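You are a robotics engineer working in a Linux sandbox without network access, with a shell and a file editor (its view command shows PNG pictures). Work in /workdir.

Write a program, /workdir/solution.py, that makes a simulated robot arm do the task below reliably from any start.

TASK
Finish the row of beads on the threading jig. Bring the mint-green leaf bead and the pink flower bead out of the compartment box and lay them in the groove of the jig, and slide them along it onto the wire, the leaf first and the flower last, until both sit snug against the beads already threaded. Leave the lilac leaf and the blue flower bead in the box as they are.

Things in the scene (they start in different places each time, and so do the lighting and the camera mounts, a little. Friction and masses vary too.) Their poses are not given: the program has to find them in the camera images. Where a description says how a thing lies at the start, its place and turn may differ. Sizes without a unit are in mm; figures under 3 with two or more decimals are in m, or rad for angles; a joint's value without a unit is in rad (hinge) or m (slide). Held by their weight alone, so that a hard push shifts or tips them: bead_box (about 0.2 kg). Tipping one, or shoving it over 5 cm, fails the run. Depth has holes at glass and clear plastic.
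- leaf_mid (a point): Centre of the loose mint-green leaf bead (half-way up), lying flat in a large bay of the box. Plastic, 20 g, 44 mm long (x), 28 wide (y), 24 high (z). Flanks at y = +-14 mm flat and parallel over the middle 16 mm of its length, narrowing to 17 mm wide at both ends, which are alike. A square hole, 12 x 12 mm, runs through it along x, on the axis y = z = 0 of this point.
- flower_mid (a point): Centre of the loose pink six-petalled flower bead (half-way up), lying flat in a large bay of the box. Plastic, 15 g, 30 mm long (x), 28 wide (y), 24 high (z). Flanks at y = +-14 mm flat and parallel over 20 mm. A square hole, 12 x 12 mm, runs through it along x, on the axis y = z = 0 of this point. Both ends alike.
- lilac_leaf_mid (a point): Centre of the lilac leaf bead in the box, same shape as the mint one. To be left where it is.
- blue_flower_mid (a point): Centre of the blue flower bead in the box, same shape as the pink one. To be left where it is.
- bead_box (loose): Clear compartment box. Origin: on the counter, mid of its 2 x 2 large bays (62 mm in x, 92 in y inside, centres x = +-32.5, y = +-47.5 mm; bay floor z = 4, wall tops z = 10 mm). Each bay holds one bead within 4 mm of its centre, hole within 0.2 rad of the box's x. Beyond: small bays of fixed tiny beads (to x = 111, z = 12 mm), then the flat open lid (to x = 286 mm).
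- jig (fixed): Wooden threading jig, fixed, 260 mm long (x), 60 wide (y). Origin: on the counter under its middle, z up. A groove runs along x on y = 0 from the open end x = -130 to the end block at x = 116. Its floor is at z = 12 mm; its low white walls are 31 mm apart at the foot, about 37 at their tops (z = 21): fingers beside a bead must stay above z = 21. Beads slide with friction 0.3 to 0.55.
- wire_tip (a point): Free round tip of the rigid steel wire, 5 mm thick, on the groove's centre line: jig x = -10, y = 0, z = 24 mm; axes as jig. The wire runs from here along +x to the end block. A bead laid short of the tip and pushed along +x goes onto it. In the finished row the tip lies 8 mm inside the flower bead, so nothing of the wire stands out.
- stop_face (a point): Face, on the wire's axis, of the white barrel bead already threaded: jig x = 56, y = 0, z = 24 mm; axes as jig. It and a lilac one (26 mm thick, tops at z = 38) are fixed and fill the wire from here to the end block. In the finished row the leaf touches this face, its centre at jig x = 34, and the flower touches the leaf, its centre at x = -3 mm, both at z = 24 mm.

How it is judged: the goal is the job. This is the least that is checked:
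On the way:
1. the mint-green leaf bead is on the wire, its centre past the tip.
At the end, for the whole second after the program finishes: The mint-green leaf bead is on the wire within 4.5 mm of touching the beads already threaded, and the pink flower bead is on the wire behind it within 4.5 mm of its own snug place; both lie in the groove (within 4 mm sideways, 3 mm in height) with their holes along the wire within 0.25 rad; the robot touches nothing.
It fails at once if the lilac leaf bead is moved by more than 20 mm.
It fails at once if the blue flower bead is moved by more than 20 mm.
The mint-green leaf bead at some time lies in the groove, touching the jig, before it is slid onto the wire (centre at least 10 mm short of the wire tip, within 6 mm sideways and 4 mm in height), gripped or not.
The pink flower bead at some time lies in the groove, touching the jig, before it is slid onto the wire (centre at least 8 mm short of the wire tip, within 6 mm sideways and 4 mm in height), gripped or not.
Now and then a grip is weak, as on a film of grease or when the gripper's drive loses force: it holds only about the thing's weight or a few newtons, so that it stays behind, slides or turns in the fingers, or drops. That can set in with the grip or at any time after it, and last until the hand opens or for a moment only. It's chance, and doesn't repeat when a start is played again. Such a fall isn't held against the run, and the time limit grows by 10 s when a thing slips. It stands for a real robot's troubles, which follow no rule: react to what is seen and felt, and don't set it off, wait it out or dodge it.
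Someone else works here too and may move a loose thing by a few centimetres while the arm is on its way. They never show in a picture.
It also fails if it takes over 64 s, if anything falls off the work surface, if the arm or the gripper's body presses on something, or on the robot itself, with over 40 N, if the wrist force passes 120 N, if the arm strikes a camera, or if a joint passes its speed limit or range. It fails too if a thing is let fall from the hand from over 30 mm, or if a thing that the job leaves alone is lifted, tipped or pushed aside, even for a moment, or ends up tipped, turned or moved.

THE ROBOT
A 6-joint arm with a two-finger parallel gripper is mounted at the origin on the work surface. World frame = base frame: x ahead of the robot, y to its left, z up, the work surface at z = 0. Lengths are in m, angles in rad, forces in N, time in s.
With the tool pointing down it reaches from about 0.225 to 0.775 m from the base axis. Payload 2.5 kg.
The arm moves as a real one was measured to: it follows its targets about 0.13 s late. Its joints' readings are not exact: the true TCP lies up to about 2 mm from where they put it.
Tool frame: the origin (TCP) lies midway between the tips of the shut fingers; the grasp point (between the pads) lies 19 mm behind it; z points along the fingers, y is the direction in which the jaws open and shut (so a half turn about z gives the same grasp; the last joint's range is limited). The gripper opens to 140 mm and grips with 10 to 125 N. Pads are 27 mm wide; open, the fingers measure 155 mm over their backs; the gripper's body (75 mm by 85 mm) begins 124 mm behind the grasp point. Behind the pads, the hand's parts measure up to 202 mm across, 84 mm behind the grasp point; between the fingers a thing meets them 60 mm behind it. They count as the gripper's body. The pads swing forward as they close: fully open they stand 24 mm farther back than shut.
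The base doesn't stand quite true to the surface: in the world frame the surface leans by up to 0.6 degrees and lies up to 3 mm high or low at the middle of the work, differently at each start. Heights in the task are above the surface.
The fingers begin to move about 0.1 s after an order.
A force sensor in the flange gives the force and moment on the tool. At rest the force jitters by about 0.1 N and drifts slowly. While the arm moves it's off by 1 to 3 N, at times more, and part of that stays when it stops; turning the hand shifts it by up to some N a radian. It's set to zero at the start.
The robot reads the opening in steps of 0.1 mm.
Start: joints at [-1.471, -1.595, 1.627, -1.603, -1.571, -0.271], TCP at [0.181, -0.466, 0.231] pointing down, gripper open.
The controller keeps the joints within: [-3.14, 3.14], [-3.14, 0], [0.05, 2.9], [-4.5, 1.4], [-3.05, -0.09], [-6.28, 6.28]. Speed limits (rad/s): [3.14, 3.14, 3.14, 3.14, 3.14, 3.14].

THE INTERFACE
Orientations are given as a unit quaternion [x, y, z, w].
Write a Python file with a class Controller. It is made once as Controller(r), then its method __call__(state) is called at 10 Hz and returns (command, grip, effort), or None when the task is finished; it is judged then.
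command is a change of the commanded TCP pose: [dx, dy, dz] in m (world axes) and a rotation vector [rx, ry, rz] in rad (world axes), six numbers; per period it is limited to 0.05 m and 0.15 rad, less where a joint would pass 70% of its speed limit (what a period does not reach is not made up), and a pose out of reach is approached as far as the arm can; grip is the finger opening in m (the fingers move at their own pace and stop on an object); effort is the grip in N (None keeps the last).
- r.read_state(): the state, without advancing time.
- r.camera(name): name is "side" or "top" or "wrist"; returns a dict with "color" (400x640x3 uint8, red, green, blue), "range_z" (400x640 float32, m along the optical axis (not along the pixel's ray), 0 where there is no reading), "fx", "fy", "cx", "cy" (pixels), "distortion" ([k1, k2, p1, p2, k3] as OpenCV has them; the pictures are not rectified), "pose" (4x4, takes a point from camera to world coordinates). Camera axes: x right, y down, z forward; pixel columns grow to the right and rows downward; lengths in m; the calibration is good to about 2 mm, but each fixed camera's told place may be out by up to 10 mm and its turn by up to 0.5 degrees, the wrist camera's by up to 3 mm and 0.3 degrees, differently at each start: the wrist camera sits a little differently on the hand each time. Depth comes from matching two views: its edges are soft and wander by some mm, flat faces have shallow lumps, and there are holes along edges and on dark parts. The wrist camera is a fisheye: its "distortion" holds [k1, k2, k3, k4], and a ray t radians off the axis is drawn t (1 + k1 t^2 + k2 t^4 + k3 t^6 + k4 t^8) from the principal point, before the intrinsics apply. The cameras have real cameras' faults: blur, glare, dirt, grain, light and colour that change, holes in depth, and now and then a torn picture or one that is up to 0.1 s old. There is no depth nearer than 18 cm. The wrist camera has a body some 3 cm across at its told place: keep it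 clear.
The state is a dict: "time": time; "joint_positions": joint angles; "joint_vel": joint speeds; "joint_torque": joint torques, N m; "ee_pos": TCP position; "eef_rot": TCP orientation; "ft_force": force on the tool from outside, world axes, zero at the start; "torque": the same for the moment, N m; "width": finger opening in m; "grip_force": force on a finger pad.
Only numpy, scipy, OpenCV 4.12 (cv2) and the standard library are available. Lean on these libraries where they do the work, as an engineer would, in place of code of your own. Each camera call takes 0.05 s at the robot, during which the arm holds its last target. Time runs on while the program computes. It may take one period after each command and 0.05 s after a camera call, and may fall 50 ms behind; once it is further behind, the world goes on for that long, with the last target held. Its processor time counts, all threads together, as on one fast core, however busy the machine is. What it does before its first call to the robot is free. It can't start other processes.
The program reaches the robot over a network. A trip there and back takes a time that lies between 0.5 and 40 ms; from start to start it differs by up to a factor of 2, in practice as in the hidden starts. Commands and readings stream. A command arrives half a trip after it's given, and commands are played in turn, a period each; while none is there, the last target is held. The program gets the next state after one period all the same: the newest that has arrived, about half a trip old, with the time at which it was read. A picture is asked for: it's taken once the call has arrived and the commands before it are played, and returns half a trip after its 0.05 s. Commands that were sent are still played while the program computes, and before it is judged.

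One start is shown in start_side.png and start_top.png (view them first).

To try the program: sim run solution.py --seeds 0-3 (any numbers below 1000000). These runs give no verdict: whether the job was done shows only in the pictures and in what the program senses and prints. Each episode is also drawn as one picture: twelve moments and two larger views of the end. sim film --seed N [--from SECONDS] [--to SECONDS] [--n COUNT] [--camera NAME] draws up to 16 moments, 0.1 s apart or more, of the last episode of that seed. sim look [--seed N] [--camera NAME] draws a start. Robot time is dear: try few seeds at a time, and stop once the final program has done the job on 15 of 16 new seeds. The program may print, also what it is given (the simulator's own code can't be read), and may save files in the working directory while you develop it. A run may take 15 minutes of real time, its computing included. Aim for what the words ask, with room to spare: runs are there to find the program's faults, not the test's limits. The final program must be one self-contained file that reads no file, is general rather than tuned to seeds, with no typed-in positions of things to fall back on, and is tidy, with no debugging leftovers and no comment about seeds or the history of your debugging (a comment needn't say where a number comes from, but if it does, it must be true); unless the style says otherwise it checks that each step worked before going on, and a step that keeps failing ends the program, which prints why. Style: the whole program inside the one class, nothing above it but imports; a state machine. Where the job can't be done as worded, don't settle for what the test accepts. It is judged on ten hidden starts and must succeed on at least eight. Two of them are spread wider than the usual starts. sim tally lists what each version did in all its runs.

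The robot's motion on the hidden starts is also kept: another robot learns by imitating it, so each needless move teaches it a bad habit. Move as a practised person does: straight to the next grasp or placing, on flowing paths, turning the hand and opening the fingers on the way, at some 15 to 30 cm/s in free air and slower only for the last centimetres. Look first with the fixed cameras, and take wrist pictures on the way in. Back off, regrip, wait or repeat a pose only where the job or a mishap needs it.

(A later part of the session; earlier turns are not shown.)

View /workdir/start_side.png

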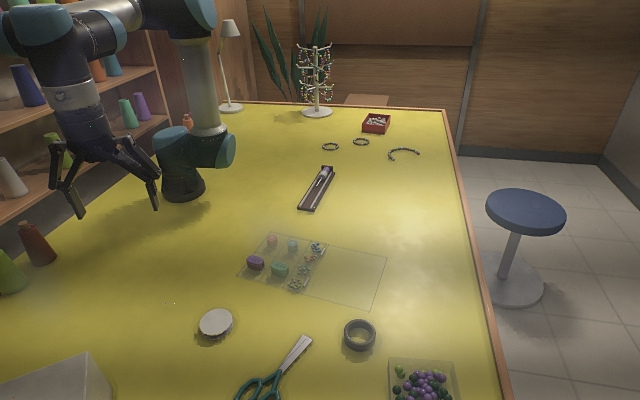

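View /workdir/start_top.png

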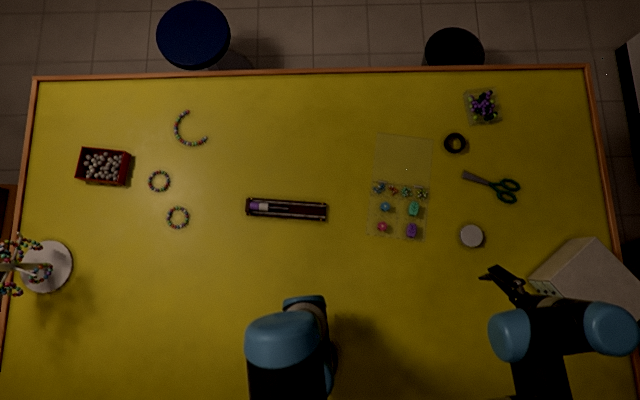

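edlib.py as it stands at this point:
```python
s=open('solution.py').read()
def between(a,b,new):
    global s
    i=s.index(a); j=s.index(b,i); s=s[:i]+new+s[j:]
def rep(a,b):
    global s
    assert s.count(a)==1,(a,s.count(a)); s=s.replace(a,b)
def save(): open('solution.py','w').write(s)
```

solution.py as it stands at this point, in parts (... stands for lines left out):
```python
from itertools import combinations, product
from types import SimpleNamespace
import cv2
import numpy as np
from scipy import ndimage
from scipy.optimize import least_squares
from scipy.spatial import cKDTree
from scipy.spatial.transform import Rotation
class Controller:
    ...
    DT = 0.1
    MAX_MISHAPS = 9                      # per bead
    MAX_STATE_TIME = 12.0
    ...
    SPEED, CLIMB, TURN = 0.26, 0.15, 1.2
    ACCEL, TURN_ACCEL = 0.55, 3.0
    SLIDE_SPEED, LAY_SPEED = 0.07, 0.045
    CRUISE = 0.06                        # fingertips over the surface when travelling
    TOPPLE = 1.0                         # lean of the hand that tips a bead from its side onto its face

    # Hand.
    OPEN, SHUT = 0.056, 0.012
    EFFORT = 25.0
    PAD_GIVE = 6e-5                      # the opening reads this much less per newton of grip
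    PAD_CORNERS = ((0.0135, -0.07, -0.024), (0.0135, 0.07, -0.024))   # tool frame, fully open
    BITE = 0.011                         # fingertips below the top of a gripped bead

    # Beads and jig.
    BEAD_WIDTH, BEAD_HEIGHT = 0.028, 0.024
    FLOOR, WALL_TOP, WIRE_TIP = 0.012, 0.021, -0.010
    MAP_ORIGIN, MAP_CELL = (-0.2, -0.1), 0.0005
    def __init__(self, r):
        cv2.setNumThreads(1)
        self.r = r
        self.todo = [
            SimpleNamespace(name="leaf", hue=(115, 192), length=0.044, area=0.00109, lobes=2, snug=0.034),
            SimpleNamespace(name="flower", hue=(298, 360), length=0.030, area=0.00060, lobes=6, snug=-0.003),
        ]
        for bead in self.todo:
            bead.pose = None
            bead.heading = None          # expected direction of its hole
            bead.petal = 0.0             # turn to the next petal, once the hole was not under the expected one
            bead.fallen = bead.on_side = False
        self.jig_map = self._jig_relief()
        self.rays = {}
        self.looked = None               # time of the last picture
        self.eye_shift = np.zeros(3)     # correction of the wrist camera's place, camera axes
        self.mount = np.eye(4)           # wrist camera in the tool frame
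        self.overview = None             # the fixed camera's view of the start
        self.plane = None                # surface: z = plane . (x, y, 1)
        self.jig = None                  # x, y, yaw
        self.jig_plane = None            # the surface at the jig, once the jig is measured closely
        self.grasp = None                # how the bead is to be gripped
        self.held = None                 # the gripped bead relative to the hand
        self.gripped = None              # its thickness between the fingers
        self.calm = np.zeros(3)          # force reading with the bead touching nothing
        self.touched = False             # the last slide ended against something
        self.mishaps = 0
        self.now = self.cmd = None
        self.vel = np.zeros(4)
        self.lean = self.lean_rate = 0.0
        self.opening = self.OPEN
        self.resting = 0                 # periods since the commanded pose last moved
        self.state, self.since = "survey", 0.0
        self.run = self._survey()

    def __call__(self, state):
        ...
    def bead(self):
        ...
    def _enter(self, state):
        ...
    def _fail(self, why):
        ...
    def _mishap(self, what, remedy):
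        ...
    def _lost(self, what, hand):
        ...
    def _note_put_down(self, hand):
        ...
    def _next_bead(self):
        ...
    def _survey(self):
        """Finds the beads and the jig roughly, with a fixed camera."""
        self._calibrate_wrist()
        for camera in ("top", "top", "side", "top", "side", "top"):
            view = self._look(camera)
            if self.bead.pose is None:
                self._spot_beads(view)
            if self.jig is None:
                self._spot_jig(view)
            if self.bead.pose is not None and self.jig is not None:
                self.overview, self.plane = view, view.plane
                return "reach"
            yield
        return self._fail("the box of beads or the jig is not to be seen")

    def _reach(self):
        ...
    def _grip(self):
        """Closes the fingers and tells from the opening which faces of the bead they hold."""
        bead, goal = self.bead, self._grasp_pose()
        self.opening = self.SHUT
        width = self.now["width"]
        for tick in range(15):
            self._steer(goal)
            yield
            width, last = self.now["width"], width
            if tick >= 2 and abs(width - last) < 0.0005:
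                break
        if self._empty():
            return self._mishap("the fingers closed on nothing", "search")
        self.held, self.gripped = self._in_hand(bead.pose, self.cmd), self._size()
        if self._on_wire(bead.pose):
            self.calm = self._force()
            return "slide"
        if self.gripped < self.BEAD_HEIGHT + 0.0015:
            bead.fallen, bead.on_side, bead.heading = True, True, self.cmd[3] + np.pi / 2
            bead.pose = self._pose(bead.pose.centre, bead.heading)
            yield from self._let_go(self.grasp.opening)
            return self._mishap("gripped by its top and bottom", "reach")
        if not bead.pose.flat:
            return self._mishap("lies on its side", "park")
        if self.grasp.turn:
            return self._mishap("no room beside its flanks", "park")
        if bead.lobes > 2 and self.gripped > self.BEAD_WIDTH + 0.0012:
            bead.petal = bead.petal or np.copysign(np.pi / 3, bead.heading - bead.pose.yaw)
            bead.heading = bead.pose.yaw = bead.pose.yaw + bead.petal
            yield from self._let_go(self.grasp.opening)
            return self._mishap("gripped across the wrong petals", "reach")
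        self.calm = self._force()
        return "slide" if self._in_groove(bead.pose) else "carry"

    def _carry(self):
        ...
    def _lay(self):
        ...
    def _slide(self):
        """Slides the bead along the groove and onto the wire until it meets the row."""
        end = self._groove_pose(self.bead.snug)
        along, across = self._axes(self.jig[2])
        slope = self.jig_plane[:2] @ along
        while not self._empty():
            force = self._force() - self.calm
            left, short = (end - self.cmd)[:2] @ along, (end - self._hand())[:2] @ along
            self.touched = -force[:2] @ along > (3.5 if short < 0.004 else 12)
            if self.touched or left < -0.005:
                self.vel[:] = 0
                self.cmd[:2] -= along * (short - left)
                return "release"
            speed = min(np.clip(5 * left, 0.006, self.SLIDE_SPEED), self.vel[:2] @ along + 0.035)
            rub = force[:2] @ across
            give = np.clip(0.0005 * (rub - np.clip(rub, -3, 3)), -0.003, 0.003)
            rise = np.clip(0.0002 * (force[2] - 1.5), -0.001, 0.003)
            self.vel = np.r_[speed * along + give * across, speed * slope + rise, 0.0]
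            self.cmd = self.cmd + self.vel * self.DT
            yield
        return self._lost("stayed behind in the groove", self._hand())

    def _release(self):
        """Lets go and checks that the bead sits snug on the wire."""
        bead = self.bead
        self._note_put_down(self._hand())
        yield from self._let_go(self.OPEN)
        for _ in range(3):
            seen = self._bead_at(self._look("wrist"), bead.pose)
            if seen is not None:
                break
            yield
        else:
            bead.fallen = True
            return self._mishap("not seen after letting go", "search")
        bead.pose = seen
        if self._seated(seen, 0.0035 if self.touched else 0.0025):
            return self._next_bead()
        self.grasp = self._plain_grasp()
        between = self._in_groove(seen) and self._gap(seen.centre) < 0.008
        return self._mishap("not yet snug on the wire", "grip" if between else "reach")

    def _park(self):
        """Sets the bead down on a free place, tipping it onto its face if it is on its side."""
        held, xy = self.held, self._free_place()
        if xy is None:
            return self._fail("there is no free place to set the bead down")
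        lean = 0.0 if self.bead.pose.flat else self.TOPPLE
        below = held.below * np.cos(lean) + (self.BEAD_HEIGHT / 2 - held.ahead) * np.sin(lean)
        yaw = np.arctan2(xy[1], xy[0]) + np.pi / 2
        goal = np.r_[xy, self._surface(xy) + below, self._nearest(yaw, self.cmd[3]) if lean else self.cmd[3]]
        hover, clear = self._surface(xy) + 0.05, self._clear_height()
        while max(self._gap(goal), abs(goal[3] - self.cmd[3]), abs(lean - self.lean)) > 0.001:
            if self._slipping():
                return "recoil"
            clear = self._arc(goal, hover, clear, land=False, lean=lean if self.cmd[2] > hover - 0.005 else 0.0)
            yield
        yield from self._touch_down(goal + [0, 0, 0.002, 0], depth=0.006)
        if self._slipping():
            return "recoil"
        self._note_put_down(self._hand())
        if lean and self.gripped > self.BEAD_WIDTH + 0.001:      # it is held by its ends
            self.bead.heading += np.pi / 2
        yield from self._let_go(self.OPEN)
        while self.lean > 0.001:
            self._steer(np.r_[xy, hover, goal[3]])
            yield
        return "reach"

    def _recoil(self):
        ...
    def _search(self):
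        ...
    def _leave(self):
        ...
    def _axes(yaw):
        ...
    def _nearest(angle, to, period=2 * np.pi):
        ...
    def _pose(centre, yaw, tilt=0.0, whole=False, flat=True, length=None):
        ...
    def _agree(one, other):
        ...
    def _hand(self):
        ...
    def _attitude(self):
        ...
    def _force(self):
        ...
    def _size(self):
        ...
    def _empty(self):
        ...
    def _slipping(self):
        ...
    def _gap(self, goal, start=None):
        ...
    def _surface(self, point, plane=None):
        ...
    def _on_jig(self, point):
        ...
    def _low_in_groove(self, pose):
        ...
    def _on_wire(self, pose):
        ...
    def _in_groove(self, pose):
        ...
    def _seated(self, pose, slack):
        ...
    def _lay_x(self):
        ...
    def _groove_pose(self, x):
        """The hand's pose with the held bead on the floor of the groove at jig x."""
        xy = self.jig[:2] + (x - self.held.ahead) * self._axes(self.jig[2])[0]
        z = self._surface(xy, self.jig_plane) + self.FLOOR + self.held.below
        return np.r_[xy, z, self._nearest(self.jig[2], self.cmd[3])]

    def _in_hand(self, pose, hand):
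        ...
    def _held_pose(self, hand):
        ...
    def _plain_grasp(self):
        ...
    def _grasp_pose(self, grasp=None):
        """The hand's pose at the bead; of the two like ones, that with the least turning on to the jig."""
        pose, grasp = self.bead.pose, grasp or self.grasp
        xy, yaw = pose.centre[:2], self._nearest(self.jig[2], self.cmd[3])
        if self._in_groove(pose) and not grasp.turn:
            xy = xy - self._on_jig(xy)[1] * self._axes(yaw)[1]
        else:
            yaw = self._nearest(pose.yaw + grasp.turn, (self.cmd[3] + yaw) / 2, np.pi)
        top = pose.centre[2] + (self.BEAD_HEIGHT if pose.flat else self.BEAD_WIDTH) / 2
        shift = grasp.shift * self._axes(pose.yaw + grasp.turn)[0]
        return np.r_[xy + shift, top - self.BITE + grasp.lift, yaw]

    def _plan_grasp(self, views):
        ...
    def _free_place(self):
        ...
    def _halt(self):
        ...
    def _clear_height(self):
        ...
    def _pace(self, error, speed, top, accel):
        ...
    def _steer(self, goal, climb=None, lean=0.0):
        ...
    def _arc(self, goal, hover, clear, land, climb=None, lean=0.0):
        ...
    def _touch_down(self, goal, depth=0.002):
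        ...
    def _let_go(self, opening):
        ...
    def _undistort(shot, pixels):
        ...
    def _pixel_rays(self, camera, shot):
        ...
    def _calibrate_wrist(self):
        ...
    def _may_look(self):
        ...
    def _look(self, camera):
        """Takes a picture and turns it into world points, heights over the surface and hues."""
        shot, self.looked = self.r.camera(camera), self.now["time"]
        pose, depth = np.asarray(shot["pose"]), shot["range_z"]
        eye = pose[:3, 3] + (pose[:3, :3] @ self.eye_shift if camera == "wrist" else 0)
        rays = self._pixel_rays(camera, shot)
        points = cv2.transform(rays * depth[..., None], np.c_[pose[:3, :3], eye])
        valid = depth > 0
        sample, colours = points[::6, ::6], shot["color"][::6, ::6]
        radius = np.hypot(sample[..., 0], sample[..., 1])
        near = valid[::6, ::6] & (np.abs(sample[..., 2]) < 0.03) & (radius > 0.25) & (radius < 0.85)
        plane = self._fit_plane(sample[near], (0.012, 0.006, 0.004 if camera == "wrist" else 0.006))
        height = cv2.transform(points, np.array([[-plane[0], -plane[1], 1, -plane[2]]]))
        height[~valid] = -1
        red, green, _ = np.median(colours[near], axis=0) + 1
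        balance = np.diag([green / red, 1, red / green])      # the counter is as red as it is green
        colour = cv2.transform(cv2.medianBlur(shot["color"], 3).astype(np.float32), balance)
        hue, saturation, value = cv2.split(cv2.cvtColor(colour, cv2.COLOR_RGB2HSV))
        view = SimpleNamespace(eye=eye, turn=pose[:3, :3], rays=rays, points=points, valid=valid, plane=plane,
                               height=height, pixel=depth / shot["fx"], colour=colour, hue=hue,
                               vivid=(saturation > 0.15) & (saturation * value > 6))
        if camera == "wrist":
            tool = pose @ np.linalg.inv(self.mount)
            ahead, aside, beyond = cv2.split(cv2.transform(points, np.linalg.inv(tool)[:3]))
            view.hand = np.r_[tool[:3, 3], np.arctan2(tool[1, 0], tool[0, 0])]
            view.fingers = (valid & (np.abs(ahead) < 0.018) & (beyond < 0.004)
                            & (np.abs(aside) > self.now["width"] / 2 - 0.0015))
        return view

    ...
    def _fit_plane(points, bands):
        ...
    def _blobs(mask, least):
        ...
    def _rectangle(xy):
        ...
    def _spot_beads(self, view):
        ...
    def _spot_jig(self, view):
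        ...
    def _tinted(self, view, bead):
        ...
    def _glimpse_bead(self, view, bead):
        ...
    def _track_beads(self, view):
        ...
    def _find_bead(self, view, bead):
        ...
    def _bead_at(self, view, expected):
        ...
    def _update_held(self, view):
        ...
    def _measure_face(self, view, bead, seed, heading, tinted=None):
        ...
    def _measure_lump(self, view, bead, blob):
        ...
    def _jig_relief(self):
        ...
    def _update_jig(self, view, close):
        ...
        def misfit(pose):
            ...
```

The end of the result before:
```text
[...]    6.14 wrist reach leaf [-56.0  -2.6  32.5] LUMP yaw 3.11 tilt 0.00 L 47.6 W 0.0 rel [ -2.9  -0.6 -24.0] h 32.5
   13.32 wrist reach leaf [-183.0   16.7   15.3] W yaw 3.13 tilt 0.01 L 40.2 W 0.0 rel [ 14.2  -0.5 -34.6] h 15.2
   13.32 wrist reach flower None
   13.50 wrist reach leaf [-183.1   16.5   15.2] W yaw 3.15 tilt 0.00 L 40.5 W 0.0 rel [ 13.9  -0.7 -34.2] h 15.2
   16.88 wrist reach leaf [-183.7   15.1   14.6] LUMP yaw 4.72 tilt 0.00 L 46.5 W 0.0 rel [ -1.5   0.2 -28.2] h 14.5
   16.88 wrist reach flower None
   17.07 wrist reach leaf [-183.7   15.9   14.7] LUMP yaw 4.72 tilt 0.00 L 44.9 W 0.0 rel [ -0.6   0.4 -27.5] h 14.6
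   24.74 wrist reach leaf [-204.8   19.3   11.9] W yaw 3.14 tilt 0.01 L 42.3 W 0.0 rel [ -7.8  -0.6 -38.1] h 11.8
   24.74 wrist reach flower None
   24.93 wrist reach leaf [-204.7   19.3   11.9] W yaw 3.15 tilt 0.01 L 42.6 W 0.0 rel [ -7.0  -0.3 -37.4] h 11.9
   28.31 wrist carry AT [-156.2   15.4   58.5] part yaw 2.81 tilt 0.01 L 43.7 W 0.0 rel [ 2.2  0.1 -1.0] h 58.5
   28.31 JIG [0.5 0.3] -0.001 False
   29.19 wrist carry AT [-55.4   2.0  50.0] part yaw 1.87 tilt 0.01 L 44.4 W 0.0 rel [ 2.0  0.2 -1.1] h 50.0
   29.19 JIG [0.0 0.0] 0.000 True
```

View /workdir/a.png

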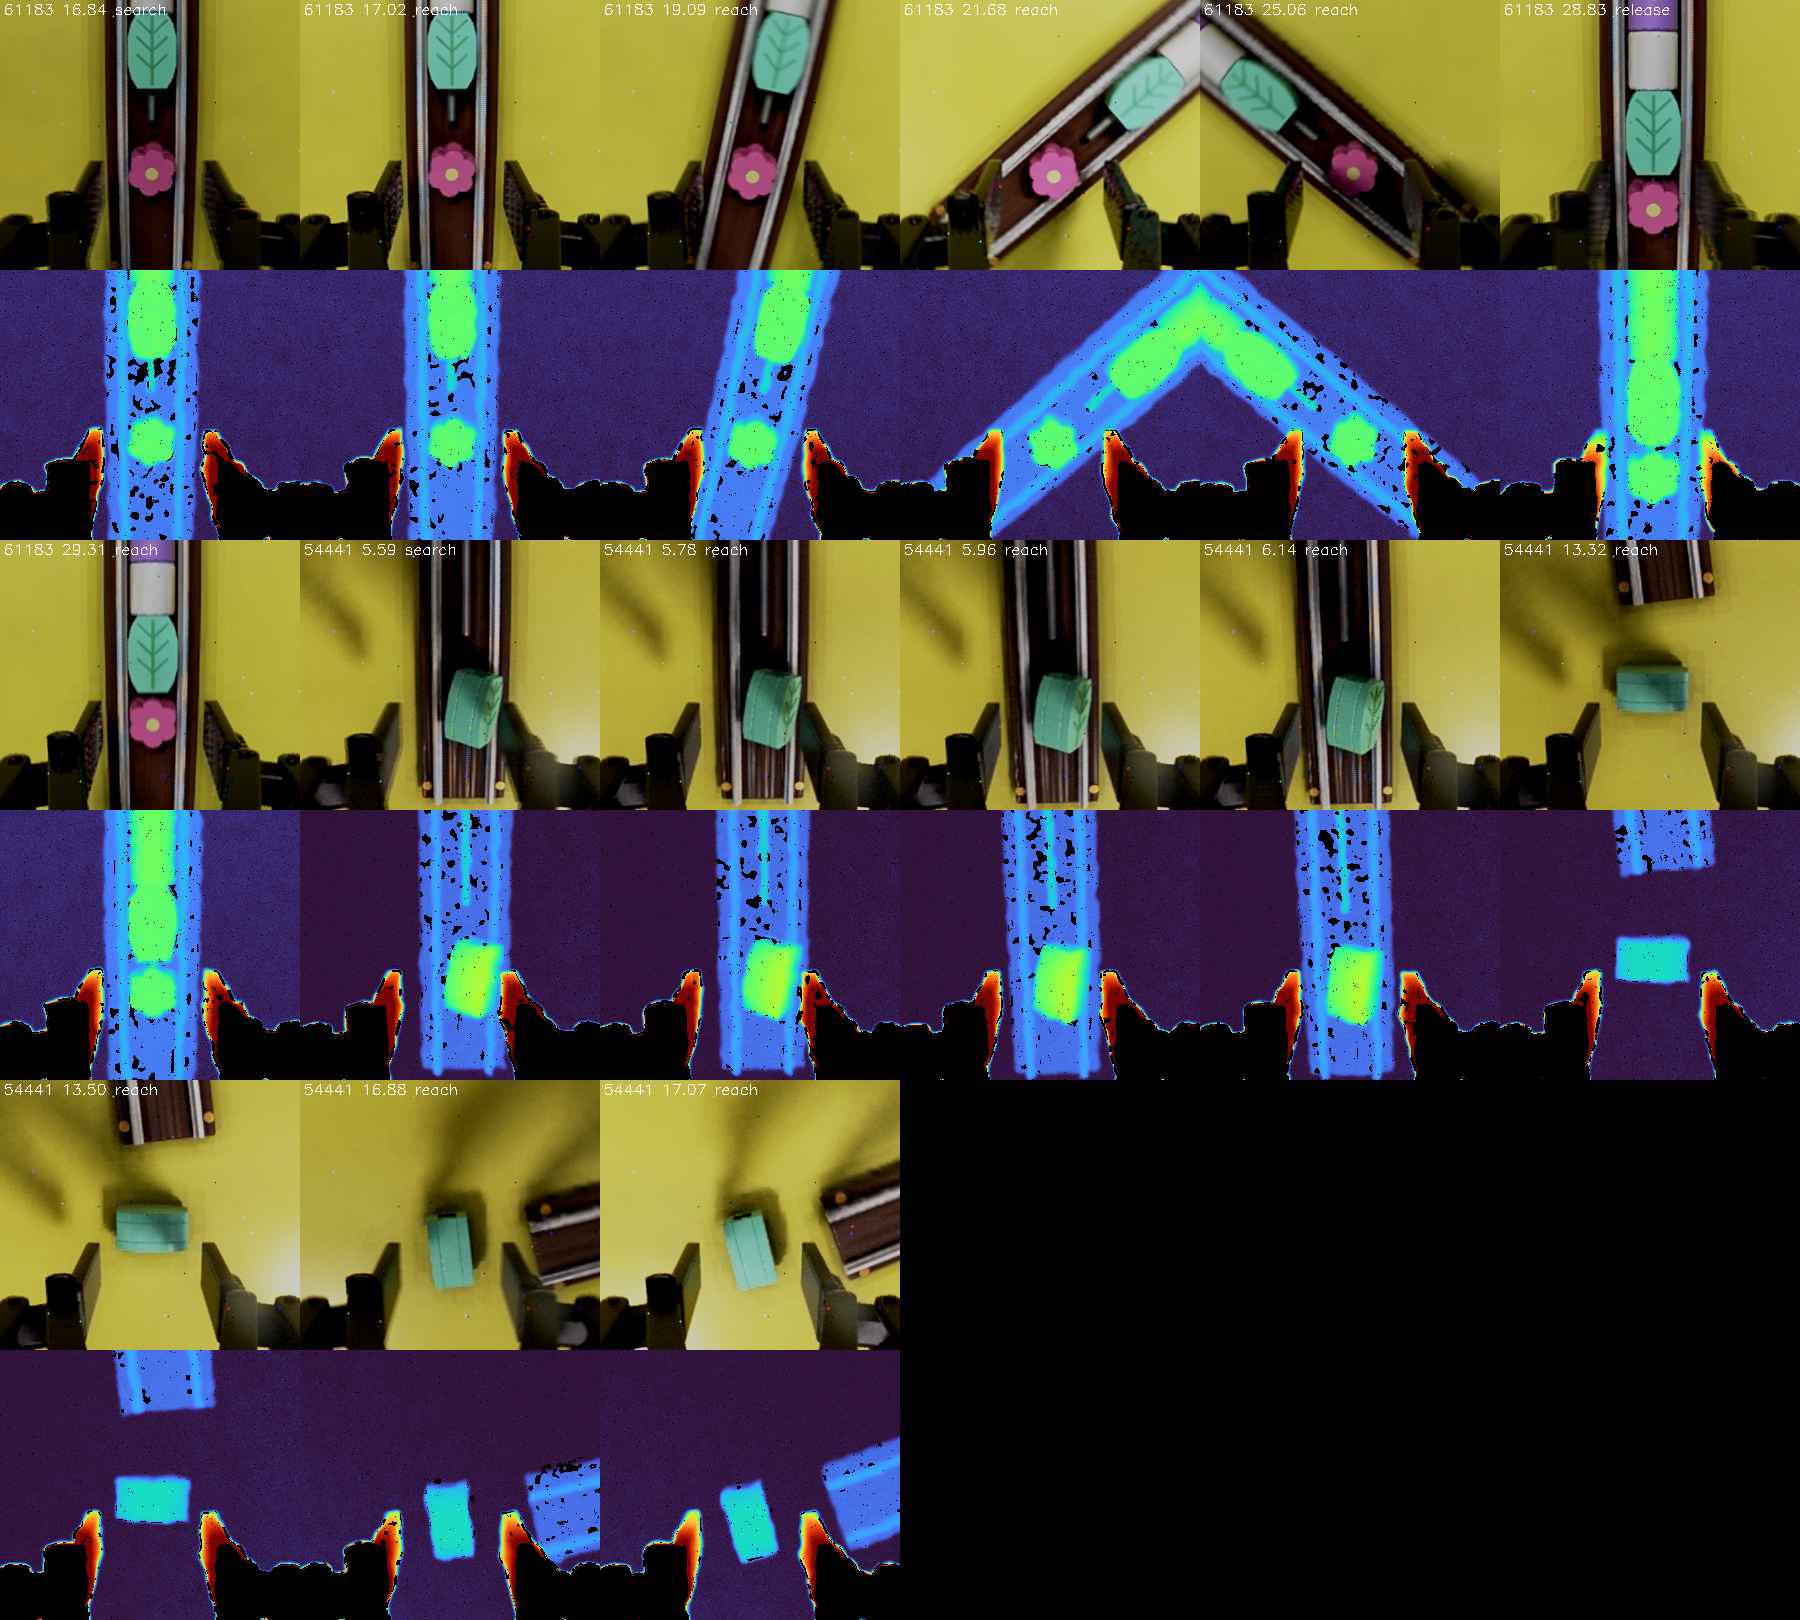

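```bash
cd /workdir; cat > ed.py <<'E'
from edlib import *
rep('and self.gripped > self.BEAD_WIDTH + 0.0012','and self.gripped > self.BEAD_WIDTH + 0.002')
rep('''        bead, goal = self.bead, self._grasp_pose()
        self.opening = self.SHUT
''','''        bead, goal = self.bead, self._grasp_pose()
        while np.abs(goal - self._hand())[:3].max() > 0.003:
            self._steer(goal)
            yield
        self.opening = self.SHUT
''')
rep('''            bead.fallen, bead.on_side, bead.heading = True, True, self.cmd[3] + np.pi / 2
            bead.pose = self._pose(bead.pose.centre, bead.heading)
            yield from self._let_go(self.grasp.opening)
            return self._mishap("gripped by its top and bottom", "reach")
''','''            if bead.fallen:              # the fingers are on its top and bottom
                bead.on_side, bead.heading = True, self.cmd[3] + np.pi / 2
            bead.pose, bead.fallen = self._pose(bead.pose.centre, bead.heading), True
            yield from self._let_go(self.grasp.opening)
            return self._mishap("thinner in the fingers than its flanks are apart", "reach")
''')
rep('''        between = self._in_groove(seen) and self._gap(seen.centre) < 0.008
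        return self._mishap("not yet snug on the wire", "grip" if between else "reach")''','''        return self._mishap("not yet snug on the wire", "grip" if self._in_groove(seen) else "reach")''')
rep('''        xy, yaw = pose.centre[:2], self._nearest(self.jig[2], self.cmd[3])
        if self._in_groove(pose) and not grasp.turn:
            xy = xy - self._on_jig(xy)[1] * self._axes(yaw)[1]
        else:
            yaw = self._nearest(pose.yaw + grasp.turn, (self.cmd[3] + yaw) / 2, np.pi)
''','''        xy, toward = pose.centre[:2], (self.cmd[3] + self.jig[2]) / 2
        if self._in_groove(pose):
            xy, toward = xy - self._on_jig(xy)[1] * self._axes(self.jig[2])[1], self.jig[2]
        yaw = self._nearest(pose.yaw + grasp.turn, toward, np.pi)
''')
rep('np.r_[xy, z, self._nearest(self.jig[2], self.cmd[3])]','np.r_[xy, z, self.jig[2]]')
rep('''        yaw = np.arctan2(xy[1], xy[0]) + np.pi / 2
        goal = np.r_[xy, self._surface(xy) + below, self._nearest(yaw, self.cmd[3]) if lean else self.cmd[3]]
''','''        yaw = np.arctan2(xy[1], xy[0]) + np.pi / 2 if lean else self.cmd[3]      # leaning sideways suits the arm
        goal = np.r_[xy, self._surface(xy) + below, yaw]
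''')
rep('''            self.vel = np.r_[speed * along + give * across, speed * slope + rise, 0.0]
''','''            turn = np.clip(5 * (end[3] - self.cmd[3]), -0.4, 0.4)
            self.vel = np.r_[speed * along + give * across, speed * slope + rise, turn]
''')
rep('''        self._calibrate_wrist()
        for camera''','''        for camera''')
rep('''                self.overview, self.plane = view, view.plane
''','''                self.overview, self.plane = view, view.plane
                self._calibrate_wrist()
''')
rep('''        self.lean = self.lean_rate = 0.0
        self.opening = self.OPEN
''','''        self.lean = self.lean_rate = 0.0
        self.opening = self.WIDE
''')
rep('OPEN, SHUT = 0.056, 0.012','WIDE, OPEN, SHUT = 0.14, 0.056, 0.012')
rep('# the counter is as red as it is green','# the yellow counter is the colour reference')
save()
E
python3 ed.py; awk 'length>120{print FILENAME": "FNR": "length}' solution.py; cat solution.py
```

```text
solution.py: 347: 121
from itertools import combinations, product
from types import SimpleNamespace

import cv2
import numpy as np
from scipy import ndimage
from scipy.optimize import least_squares
from scipy.spatial import cKDTree
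from scipy.spatial.transform import Rotation


class Controller:
    """Threads the mint leaf, then the pink flower, onto the wire of the jig.

    A state machine. Each state is a generator that yields once a period and
    returns the name of the next state:

        survey -> (reach -> grip -> carry -> lay -> slide -> release) x 2 -> leave

    A slip leads to `recoil` and `search`. A bead that has fallen on its side, or cannot
    be gripped by its flanks where it lies, is moved to a free place by `park`.
    Poses of the hand are (x, y, z, yaw); it points down except while parking.
    """

    DT = 0.1
    MAX_MISHAPS = 9                      # per bead
    MAX_STATE_TIME = 12.0

    # Motion.
    SPEED, CLIMB, TURN = 0.26, 0.15, 1.2
    ACCEL, TURN_ACCEL = 0.55, 3.0
    SLIDE_SPEED, LAY_SPEED = 0.07, 0.045
    CRUISE = 0.06                        # fingertips over the surface when travelling
    TOPPLE = 1.0                         # lean of the hand that tips a bead from its side onto its face

    # Hand.
    WIDE, OPEN, SHUT = 0.14, 0.056, 0.012
    EFFORT = 25.0
    PAD_GIVE = 6e-5                      # the opening reads this much less per newton of grip
    PAD_CORNERS = ((0.0135, -0.07, -0.024), (0.0135, 0.07, -0.024))   # tool frame, fully open
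    BITE = 0.011                         # fingertips below the top of a gripped bead

    # Beads and jig.
    BEAD_WIDTH, BEAD_HEIGHT = 0.028, 0.024
    FLOOR, WALL_TOP, WIRE_TIP = 0.012, 0.021, -0.010
    MAP_ORIGIN, MAP_CELL = (-0.2, -0.1), 0.0005

    def __init__(self, r):
        cv2.setNumThreads(1)
        self.r = r
        self.todo = [
            SimpleNamespace(name="leaf", hue=(115, 192), length=0.044, area=0.00109, lobes=2, snug=0.034),
            SimpleNamespace(name="flower", hue=(298, 360), length=0.030, area=0.00060, lobes=6, snug=-0.003),
        ]
        for bead in self.todo:
            bead.pose = None
            bead.heading = None          # expected direction of its hole
            bead.petal = 0.0             # turn to the next petal, once the hole was not under the expected one
            bead.fallen = bead.on_side = False
        self.jig_map = self._jig_relief()
        self.rays = {}
        self.looked = None               # time of the last picture
        self.eye_shift = np.zeros(3)     # correction of the wrist camera's place, camera axes
        self.mount = np.eye(4)           # wrist camera in the tool frame
        self.overview = None             # the fixed camera's view of the start
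        self.plane = None                # surface: z = plane . (x, y, 1)
        self.jig = None                  # x, y, yaw
        self.jig_plane = None            # the surface at the jig, once the jig is measured closely
        self.grasp = None                # how the bead is to be gripped
        self.held = None                 # the gripped bead relative to the hand
        self.gripped = None              # its thickness between the fingers
        self.calm = np.zeros(3)          # force reading with the bead touching nothing
        self.touched = False             # the last slide ended against something
        self.mishaps = 0
        self.now = self.cmd = None
        self.vel = np.zeros(4)
        self.lean = self.lean_rate = 0.0
        self.opening = self.WIDE
        self.resting = 0                 # periods since the commanded pose last moved
        self.state, self.since = "survey", 0.0
        self.run = self._survey()

    def __call__(self, state):
        self.now = state
        if self.cmd is None or self.resting > 5 and self.state in ("reach", "carry", "search"):
            self.cmd = self._hand()      # the arm does not make up what a period failed to reach
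        if state["time"] - self.since > self.MAX_STATE_TIME:
            self._enter(self._fail("the step takes too long"))
        place, attitude = self.cmd[:3].copy(), self._attitude()
        while self.state not in ("done", "failed"):
            try:
                next(self.run)
            except StopIteration as stop:
                self._enter(stop.value)
                continue
            step = np.r_[self.cmd[:3] - place, (self._attitude() * attitude.inv()).as_rotvec()]
            self.resting = 0 if np.abs(step).max() > 1e-5 else self.resting + 1
            return step, self.opening, self.EFFORT
        return None

    @property
    def bead(self):
        return self.todo[0]

    def _enter(self, state):
        self.state, self.since, self.resting = state, self.now["time"], 0
        if state not in ("done", "failed"):
            self.run = getattr(self, "_" + state)()

    def _fail(self, why):
        print(f"Stopped in '{self.state}': {why}.")
        return "failed"

    def _mishap(self, what, remedy):
        """Names the state that deals with a mishap, or gives up after too many."""
        self.mishaps += 1
        if self.mishaps > self.MAX_MISHAPS:
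            return self._fail(f"too many mishaps with the {self.bead.name}, the last: {what}")
        print(f"{self.now['time']:.1f} s, {self.bead.name}: {what}.")
        return remedy

    def _lost(self, what, hand):
        self._note_put_down(hand)
        self.bead.fallen = True
        return self._mishap(what, "search")

    def _note_put_down(self, hand):
        """Notes where the bead left the hand, and which way its hole pointed."""
        self.bead.pose = self._held_pose(hand)
        self.bead.heading, self.bead.petal, self.bead.on_side = self.bead.pose.yaw, 0.0, False

    def _next_bead(self):
        self.todo.pop(0)
        self.mishaps = 0
        return "reach" if self.todo else "leave"

    # ------------------------------------------------------------------ states

    def _survey(self):
        """Finds the beads and the jig roughly, with a fixed camera."""
        for camera in ("top", "top", "side", "top", "side", "top"):
            view = self._look(camera)
            if self.bead.pose is None:
                self._spot_beads(view)
            if self.jig is None:
                self._spot_jig(view)
            if self.bead.pose is not None and self.jig is not None:
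                self.overview, self.plane = view, view.plane
                self._calibrate_wrist()
                return "reach"
            yield
        return self._fail("the box of beads or the jig is not to be seen")

    def _reach(self):
        """Flies to the bead, tracks it on the way in and lowers the fingers around it."""
        bead, views, misses, sure = self.bead, [], 0, False
        self.grasp = self._plain_grasp()
        clear, calm = self._clear_height(), self._force()[2]
        while True:
            goal, hand = self._grasp_pose(), self._hand()
            top = goal[2] + self.BITE - self.grasp.lift
            over, near = hand[2] > top + 0.006, self._gap(goal, hand) < 0.02
            first = not views and not bead.pose.whole and self._gap(goal) < 0.09
            if not sure and over and (near or first) and self._may_look():
                last = bead.pose
                views.append(self._look("wrist"))
                misses = 0 if self._track_beads(views[-1]) else misses + near
                sure = near and bead.pose is not last and self._agree(last, bead.pose)
                if sure:
                    if self._seated(bead.pose, 0.0025):
                        return self._next_bead()
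                    self.grasp = self._plan_grasp(views[-2:])
                    if self.grasp is None:
                        return self._fail(f"there is no room for the fingers around the {bead.name}")
                elif misses > 1 or len(views) > 8:
                    return self._mishap("not clearly seen from above", "search")
                continue
            if over:
                self.opening, calm = self.grasp.opening, self._force()[2]
            elif sure and self._force()[2] - calm > 10:
                self._halt()
                return self._mishap("a finger landed on something", "search")
            elif sure and abs(hand[2] - goal[2]) < 0.003 and np.abs(goal - self.cmd).max() < 0.001:
                return "grip"
            entering = sure and self.cmd[2] < top + 0.012
            clear = self._arc(goal, max(top + 0.014, self._surface(goal) + 0.042), clear,
                              land=sure and abs(self.now["width"] - self.grasp.opening) < 0.002,
                              climb=(0.04 if self.mishaps else 0.07) if entering else None)
            yield

    def _grip(self):
        """Closes the fingers and tells from the opening which faces of the bead they hold."""
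        bead, goal = self.bead, self._grasp_pose()
        while np.abs(goal - self._hand())[:3].max() > 0.003:
            self._steer(goal)
            yield
        self.opening = self.SHUT
        width = self.now["width"]
        for tick in range(15):
            self._steer(goal)
            yield
            width, last = self.now["width"], width
            if tick >= 2 and abs(width - last) < 0.0005:
                break
        if self._empty():
            return self._mishap("the fingers closed on nothing", "search")
        self.held, self.gripped = self._in_hand(bead.pose, self.cmd), self._size()
        if self._on_wire(bead.pose):
            self.calm = self._force()
            return "slide"
        if self.gripped < self.BEAD_HEIGHT + 0.0015:
            if bead.fallen:              # the fingers are on its top and bottom
                bead.on_side, bead.heading = True, self.cmd[3] + np.pi / 2
            bead.pose, bead.fallen = self._pose(bead.pose.centre, bead.heading), True
            yield from self._let_go(self.grasp.opening)
            return self._mishap("thinner in the fingers than its flanks are apart", "reach")
        if not bead.pose.flat:
            return self._mishap("lies on its side", "park")
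        if self.grasp.turn:
            return self._mishap("no room beside its flanks", "park")
        if bead.lobes > 2 and self.gripped > self.BEAD_WIDTH + 0.002:
            bead.petal = bead.petal or np.copysign(np.pi / 3, bead.heading - bead.pose.yaw)
            bead.heading = bead.pose.yaw = bead.pose.yaw + bead.petal
            yield from self._let_go(self.grasp.opening)
            return self._mishap("gripped across the wrong petals", "reach")
        self.calm = self._force()
        return "slide" if self._in_groove(bead.pose) else "carry"

    def _carry(self):
        """Brings the bead over the groove, measuring the jig and the bead in the hand."""
        clear, sure, looks = self._clear_height(), False, 0
        while not self._slipping():
            goal = self._groove_pose(self._lay_x())
            near = self._gap(goal, self._hand()) < 0.02
            first = not looks and self.jig_plane is None and self._gap(goal) < 0.10
            if not sure and (near or first) and self._hand()[2] > self._surface(goal) + 0.04:
                looks += 1
                view = self._look("wrist")
                self._update_held(view)
                if self.jig_plane is None:
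                    self._update_jig(view, near)
                sure = near and self.jig_plane is not None
                if not sure and looks > 12:
                    return self._fail("the groove cannot be made out")
                goal = self._groove_pose(self._lay_x())
            hover = goal[2] + 0.022
            clear = self._arc(goal + [0, 0, 0.002, 0], hover, clear, land=sure,
                              climb=self.LAY_SPEED if sure and self.cmd[2] < hover + 0.005 else None)
            yield
            if sure and self.cmd[2] < hover - 0.002 and self._gap(goal) < 0.001:
                return "lay"
        return "recoil"

    def _lay(self):
        """Lowers the bead until it touches the floor of the groove."""
        goal = self._groove_pose(self._lay_x())
        yield from self._touch_down(goal)
        if self._slipping():
            return "recoil"
        if self.held.tilt > 0.07 or self.cmd[2] - goal[2] > 0.002:
            self.touched = False
            return self._mishap("not level in the groove", "release")
        self.cmd[2] = max(self.cmd[2], goal[2] - 0.001)
        return "slide"

    def _slide(self):
        """Slides the bead along the groove and onto the wire until it meets the row."""
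        end = self._groove_pose(self.bead.snug)
        along, across = self._axes(self.jig[2])
        slope = self.jig_plane[:2] @ along
        while not self._empty():
            force = self._force() - self.calm
            left, short = (end - self.cmd)[:2] @ along, (end - self._hand())[:2] @ along
            self.touched = -force[:2] @ along > (3.5 if short < 0.004 else 12)
            if self.touched or left < -0.005:
                self.vel[:] = 0
                self.cmd[:2] -= along * (short - left)
                return "release"
            speed = min(np.clip(5 * left, 0.006, self.SLIDE_SPEED), self.vel[:2] @ along + 0.035)
            rub = force[:2] @ across
            give = np.clip(0.0005 * (rub - np.clip(rub, -3, 3)), -0.003, 0.003)
            rise = np.clip(0.0002 * (force[2] - 1.5), -0.001, 0.003)
            turn = np.clip(5 * (end[3] - self.cmd[3]), -0.4, 0.4)
            self.vel = np.r_[speed * along + give * across, speed * slope + rise, turn]
            self.cmd = self.cmd + self.vel * self.DT
            yield
        return self._lost("stayed behind in the groove", self._hand())

    def _release(self):
        """Lets go and checks that the bead sits snug on the wire."""
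        bead = self.bead
        self._note_put_down(self._hand())
        yield from self._let_go(self.OPEN)
        for _ in range(3):
            seen = self._bead_at(self._look("wrist"), bead.pose)
            if seen is not None:
                break
            yield
        else:
            bead.fallen = True
            return self._mishap("not seen after letting go", "search")
        bead.pose = seen
        if self._seated(seen, 0.0035 if self.touched else 0.0025):
            return self._next_bead()
        self.grasp = self._plain_grasp()
        return self._mishap("not yet snug on the wire", "grip" if self._in_groove(seen) else "reach")

    def _park(self):
        """Sets the bead down on a free place, tipping it onto its face if it is on its side."""
        held, xy = self.held, self._free_place()
        if xy is None:
            return self._fail("there is no free place to set the bead down")
        lean = 0.0 if self.bead.pose.flat else self.TOPPLE
        below = held.below * np.cos(lean) + (self.BEAD_HEIGHT / 2 - held.ahead) * np.sin(lean)
        yaw = np.arctan2(xy[1], xy[0]) + np.pi / 2 if lean else self.cmd[3]      # leaning sideways suits the arm
< truncated lines 317-670 >
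...= SimpleNamespace(eye=eye, turn=pose[:3, :3], rays=rays, points=points, valid=valid, plane=plane,
                               height=height, pixel=depth / shot["fx"], colour=colour, hue=hue,
                               vivid=(saturation > 0.15) & (saturation * value > 6))
        if camera == "wrist":
            tool = pose @ np.linalg.inv(self.mount)
            ahead, aside, beyond = cv2.split(cv2.transform(points, np.linalg.inv(tool)[:3]))
            view.hand = np.r_[tool[:3, 3], np.arctan2(tool[1, 0], tool[0, 0])]
            view.fingers = (valid & (np.abs(ahead) < 0.018) & (beyond < 0.004)
                            & (np.abs(aside) > self.now["width"] / 2 - 0.0015))
        return view

    @staticmethod
    def _fit_plane(points, bands):
        """z = plane . (x, y, 1), fitted to the points in ever narrower bands around it."""
        terms = np.c_[points[:, :2], np.ones(len(points))].astype(float)
        plane = np.array([0, 0, np.median(points[:, 2])])
        for band in bands:
            keep = np.abs(terms @ plane - points[:, 2]) < band
            if keep.sum() > 10:
                plane = np.linalg.lstsq(terms[keep], points[keep, 2], rcond=None)[0]
        return plane

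    @staticmethod
    def _blobs(mask, least):
        """Pixel indices of each connected patch of at least `least` pixels."""
        _, labels, stats, _ = cv2.connectedComponentsWithStats(mask.astype(np.uint8), connectivity=4)
        for label in np.flatnonzero(stats[1:, 4] >= least) + 1:
            left, top, width, height, _ = stats[label]
            rows, cols = np.nonzero(labels[top:top + height, left:left + width] == label)
            yield rows + top, cols + left

    @staticmethod
    def _rectangle(xy):
        """Centre, length, width and heading of the smallest rectangle around points."""
        centre, (length, width), degrees = cv2.minAreaRect(np.float32(xy))
        if length < width:
            length, width, degrees = width, length, degrees + 90
        return np.array(centre), length, width, np.radians(degrees)

    def _spot_beads(self, view):
        """The four beads are islands in the depth hole of the box; hue tells them apart."""
        clear = cv2.blur((~view.valid).astype(np.float32), (21, 21))
        islands = []
        for blob in self._blobs((view.height > 0.016) & (view.height < 0.045), 15):
            if clear[blob].mean() > 0.35 and np.sum(view.pixel[blob] ** 2) < 0.0025:
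                colour = np.median(view.colour[blob], axis=0).reshape(1, 1, 3)
                hue = cv2.cvtColor(colour, cv2.COLOR_RGB2HSV)[0, 0, 0]
                islands.append((*view.points[blob].mean(axis=0)[:2], hue, len(blob[0])))
        islands.sort(key=lambda island: -island[3])
        for four in map(np.array, combinations(islands[:8], 4)):
            spans = sorted((four[i, :2] - four[j, :2] for i, j in combinations(range(4), 2)), key=np.linalg.norm)
            if np.abs(np.linalg.norm(spans, axis=1) - np.repeat([0.065, 0.095, 0.115], 2)).max() > 0.018:
                continue
            spans = np.array(spans) @ [1, 1j]
            box_yaw = np.angle(np.sum(spans[:2] ** 2) - np.sum(spans[2:4] ** 2)) / 2
            for bead in self.todo:
                xy = four[np.abs(self._nearest(four[:, 2] - np.mean(bead.hue), 0, 360)).argmin(), :2]
                centre = np.r_[xy, self._surface(xy, view.plane) + 0.004 + self.BEAD_HEIGHT / 2]
                bead.pose, bead.heading = self._pose(centre, box_yaw), box_yaw
            return

    def _spot_jig(self, view):
        """The jig is a raised bar of the right size; its taller end is +x."""
        known = np.float32(np.abs(view.height) < 0.06)
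        weight = cv2.GaussianBlur(known, None, 2.5)      # smoothing bridges the holes on the dark wood
        raised = (cv2.GaussianBlur(view.height * known, None, 2.5) > 0.007 * weight) & (weight > 0.08)
        raised = cv2.morphologyEx(np.uint8(raised), cv2.MORPH_OPEN, np.ones((9, 9), np.uint8))
        for blob in self._blobs(raised, 300):
            height = view.height[blob]
            xy, height = view.points[blob][height > 0.007, :2], height[height > 0.007]
            if len(xy) < 200:
                continue
            centre, length, width, yaw = self._rectangle(xy)
            if 0.22 < length < 0.31 and 0.045 < width < 0.09 and np.linalg.norm(centre) < 0.85:
                yaw = np.angle(np.sum(((xy - xy.mean(axis=0)) @ [1, 1j]) ** 2)) / 2
                tall = xy[height > np.percentile(height, 90)].mean(axis=0) - centre
                self.jig = np.r_[centre, self._nearest(yaw, np.arctan2(tall[1], tall[0]), np.pi)]
                return

    def _tinted(self, view, bead):
        """Pixels of the bead's colour that stand high enough to be part of it."""
        return view.vivid & (view.hue > bead.hue[0]) & (view.hue < bead.hue[1]) & (view.height > 0.014)

    def _glimpse_bead(self, view, bead):
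        """Rough place of a bead in a fixed camera's picture, or None."""
        found = []
        for blob in self._blobs(self._tinted(view, bead), 20):
            centre, top = np.median(view.points[blob], axis=0), np.percentile(view.height[blob], 90)
            if np.sum(view.pixel[blob] ** 2) < 0.0025 and top > 0.02 and self._gap(centre, bead.pose.centre) < 0.25:
                centre[2] = self._surface(centre) + top - self.BEAD_HEIGHT / 2
                found.append(self._pose(centre, bead.pose.yaw))
        return min(found, key=lambda pose: self._gap(pose.centre, bead.pose.centre), default=None)

    def _track_beads(self, view):
        """Updates the beads still to be threaded from a wrist picture; tells if the current one is in it."""
        self.plane, sightings, last = view.plane, [], self.bead.pose
        for bead in self.todo:
            if sightings and bead.pose.whole and self._agree(last, self.bead.pose):
                break
            seen = self._find_bead(view, bead)
            sightings.append(seen)
            if seen is None:
                continue
            if seen.whole:
                bead.pose = seen
            elif not bead.pose.whole or self._gap(seen.centre, bead.pose.centre) > 0.012:
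                bead.pose = self._pose(seen.centre, bead.pose.yaw)
        return sightings[0] is not None

    def _find_bead(self, view, bead):
        """A bead in a wrist picture, or None: colour tells which it is, depth where it lies."""
        tinted = self._tinted(view, bead) & ~view.fingers
        closed = cv2.morphologyEx(np.uint8(tinted), cv2.MORPH_CLOSE, np.ones((5, 5), np.uint8))
        found = []
        for blob in sorted(self._blobs(closed, 120), key=lambda blob: -len(blob[0]))[:3]:
            blob = tuple(index[tinted[blob]] for index in blob)
            pose = None if bead.on_side else self._measure_face(view, bead, blob, bead.heading, tinted)
            if bead.fallen and (pose is None or not pose.whole):
                pose = self._measure_lump(view, bead, blob) or pose
            if pose is not None and self._gap(pose.centre, bead.pose.centre) < (0.3 if pose.whole else 0.06):
                found.append(pose)
        return min(found, default=None,
                   key=lambda pose: (not pose.whole, not pose.flat, self._gap(pose.centre, bead.pose.centre)))

    def _bead_at(self, view, expected):
        """The current bead, by depth alone, where it is expected; None unless seen from end to end."""
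        top = expected.centre + [0, 0, self.BEAD_HEIGHT / 2]
        reach = np.array([0.007, 0.007, 0.012])
        seed = np.nonzero(cv2.inRange(view.points, top - reach, top + reach))
        pose = self._measure_face(view, self.bead, seed, expected.yaw) if len(seed[0]) > 80 else None
        return pose if pose is not None and abs(pose.length - self.bead.length) < 0.005 else None

    def _update_held(self, view):
        """Measures how the bead sits in the fingers."""
        seen = self._bead_at(view, self._held_pose(view.hand))
        if seen is not None:
            self.held = self._in_hand(seen, view.hand)

    def _measure_face(self, view, bead, seed, heading, tinted=None):
        """Grows seed pixels into the flat top face of a bead and returns the bead's pose, or None."""
        seeded = np.zeros(view.valid.shape, bool)
        seeded[seed] = True
        window = tuple(slice(max(int(np.median(index)) - 70, 0), int(np.median(index)) + 70) for index in seed)
        points, hue = view.points[window], view.hue[window]
        other_bead = view.vivid[window] & (hue > 110) & ((hue < bead.hue[0] - 8) | (hue > bead.hue[1] + 8))
        usable = view.valid[window] & ~view.fingers[window]
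        usable &= cv2.morphologyEx(np.uint8(other_bead), cv2.MORPH_OPEN, np.ones((7, 7), np.uint8)) == 0
        if self.jig_plane is not None:
            x, y = np.moveaxis(self._on_jig(points), -1, 0)
            row = (x > bead.snug + bead.length / 2 + 0.001) & (np.abs(y) < 0.02) & (view.height[window] < 0.042)
            usable &= ~row
        face = seeded[window] & usable
        disc = cv2.getStructuringElement(cv2.MORPH_ELLIPSE, (9, 9))
        for _ in range(2):
            if face.sum() < 60:
                return None
            plane = self._fit_plane(points[face], (0.006, 0.003, 0.002, 0.0015))
            upward = np.array([-plane[0], -plane[1], 1.0])
            level = np.uint8(usable & (np.abs(points @ upward - plane[2] + 0.001) < 0.004))
            level |= cv2.morphologyEx(level, cv2.MORPH_CLOSE, disc) & ~view.valid[window]
            labels = cv2.connectedComponents(cv2.morphologyEx(level, cv2.MORPH_OPEN, disc))[1]
            votes = np.bincount(labels[face], minlength=2)[1:]
            region = ndimage.binary_fill_holes(labels == 1 + votes.argmax()) & (votes.max() > 0)
            face = region & usable
        if face.sum() < 200 or tinted is not None and tinted[window][face].mean() < 0.25:
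            return None
        rays = view.rays[window] @ np.float32(view.turn.T)
        spots = view.eye + rays * ((plane[2] - view.eye @ upward) / (rays @ upward))[..., None]
        outline = max(cv2.findContours(np.uint8(region), cv2.RETR_EXTERNAL, cv2.CHAIN_APPROX_NONE)[0], key=len)
        outline = np.float32(spots[outline[:, 0, 1], outline[:, 0, 0], :2])
        middle = spots[region].mean(axis=0)
        spokes = (spots[region] - middle)[:, :2] @ [1, 1j]
        yaw = self._nearest(np.angle(np.sum(spokes ** bead.lobes)) / bead.lobes, heading, 2 * np.pi / bead.lobes)
        length, width = np.ptp(outline @ self._axes(yaw).T, axis=0)
        normal = upward / np.linalg.norm(upward)
        if length > bead.length + 0.008 or width > self.BEAD_WIDTH + 0.008 or normal[2] < 0.7:
            return None
        hidden = np.sum(cv2.dilate(np.uint8(region), disc) & view.fingers[window]) > 5
        rough = np.mean(np.abs(points[face] @ upward - plane[2]) > 0.0015) > 0.3
        whole = (not hidden and not rough and abs(length - bead.length) < 0.005
                 and cv2.contourArea(outline) > 0.8 * bead.area * normal[2])
        return self._pose(middle - normal * self.BEAD_HEIGHT / 2, yaw if whole else heading,
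                          np.arccos(normal[2]), whole, length=length)

    def _measure_lump(self, view, bead, blob):
        """Pose of a bead that is not on a face, or None. A hand at its yaw grips it lengthwise."""
        mask = np.zeros(view.valid.shape, np.uint8)
        mask[blob] = 1
        if np.any(cv2.dilate(mask, np.ones((13, 13), np.uint8)) & view.fingers):
            return None
        points = view.points[blob]
        top = np.percentile(points[:, 2], 95)
        centre, length, width, yaw = self._rectangle(points[points[:, 2] > top - 0.013, :2])
        if not (0.02 < width < 0.036 and 0.024 < length < bead.length + 0.006) or top < self._surface(centre) + 0.024:
            return None
        yaw = self._nearest(yaw, bead.heading, np.pi / 2) if bead.on_side else yaw + np.pi / 2
        return self._pose(np.r_[centre, top - self.BEAD_WIDTH / 2], yaw, whole=True, flat=False, length=length)

    def _jig_relief(self):
        """Height map of the jig in its own frame, softened as the depth pictures are."""
        x, y = np.meshgrid(np.arange(800), np.arange(401), indexing="ij")
        x, y = x * self.MAP_CELL + self.MAP_ORIGIN[0], np.abs(y * self.MAP_CELL + self.MAP_ORIGIN[1])
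        x += 0.0014                      # the edges that face the open end show this much too early
        base = (x > -0.1315) & (x < 0.13) & (y < 0.03)
        relief = self.FLOOR * base
        relief[base & (y > 0.0165) & (y < 0.021)] = self.WALL_TOP
        for start, radius in ((self.WIRE_TIP, 0.0025), (0.056, 0.013)):
            rod = base & (x > start) & (y <= radius)
            relief[rod] = 0.024 + np.sqrt(radius ** 2 - y[rod] ** 2)
        relief[base & (x > 0.116)] = 0.036
        return cv2.GaussianBlur(relief, None, 0.0012 / self.MAP_CELL)

    def _update_jig(self, view, close):
        """Fits the jig's relief to a wrist picture; two close fits that agree settle it."""
        low = (view.height > -0.005) & (view.height < 0.04) & (view.points[..., 2] < view.hand[2] - 0.015)
        xy, height = view.points[::2, ::2][low[::2, ::2], :2], view.height[::2, ::2][low[::2, ::2]]
        local = (xy - self.jig[:2]) @ self._axes(self.jig[2]).T
        cell, margin = 4 * self.MAP_CELL, 20
        coarse = self.jig_map[::4, ::4].astype(np.float32)
        shape = np.array(coarse.shape) - 2 * margin
        index = np.round((local - self.MAP_ORIGIN) / cell).astype(int) - margin
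        inside = np.all((index >= 0) & (index < shape), axis=1)
        seen, known = np.zeros(shape, np.float32), np.zeros(shape, np.float32)
        seen[tuple(index[inside].T)], known[tuple(index[inside].T)] = height[inside], 1
        cost = cv2.matchTemplate(coarse, seen, cv2.TM_SQDIFF, mask=known)
        offset = (margin - np.array(cv2.minMaxLoc(cost)[2][::-1])) * cell
        on_jig = np.all(np.abs(local - offset + [0.02, 0]) < [0.125, 0.038], axis=1)
        local, height = local[on_jig], height[on_jig]
        if len(local) < 1000:
            return

        def misfit(pose):
            cells = ((local - pose[:2]) @ self._axes(pose[2]).T - self.MAP_ORIGIN) / self.MAP_CELL
            return ndimage.map_coordinates(self.jig_map, cells.T, order=1) - height

        fit = least_squares(misfit, np.r_[offset, 0.0], loss="cauchy", f_scale=0.002,
                            x_scale=[0.001, 0.001, 0.01], xtol=1e-3, ftol=1e-4, max_nfev=15)
        if np.mean(np.abs(fit.fun) < 0.003) < 0.75:
            return
        lift = self._surface(self.jig, view.plane) - self._surface(self.jig)
        if close and np.all(np.abs(np.r_[fit.x[:2], lift]) < [0.003, 0.0015, 0.0015]):
            self.jig_plane = view.plane
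            fit.x[0] /= 2                # few edges tell the place lengthwise, so the two fits are averaged
        self.jig = self.jig + np.r_[fit.x[:2] @ self._axes(self.jig[2]), fit.x[2]]
        self.plane = view.plane
```

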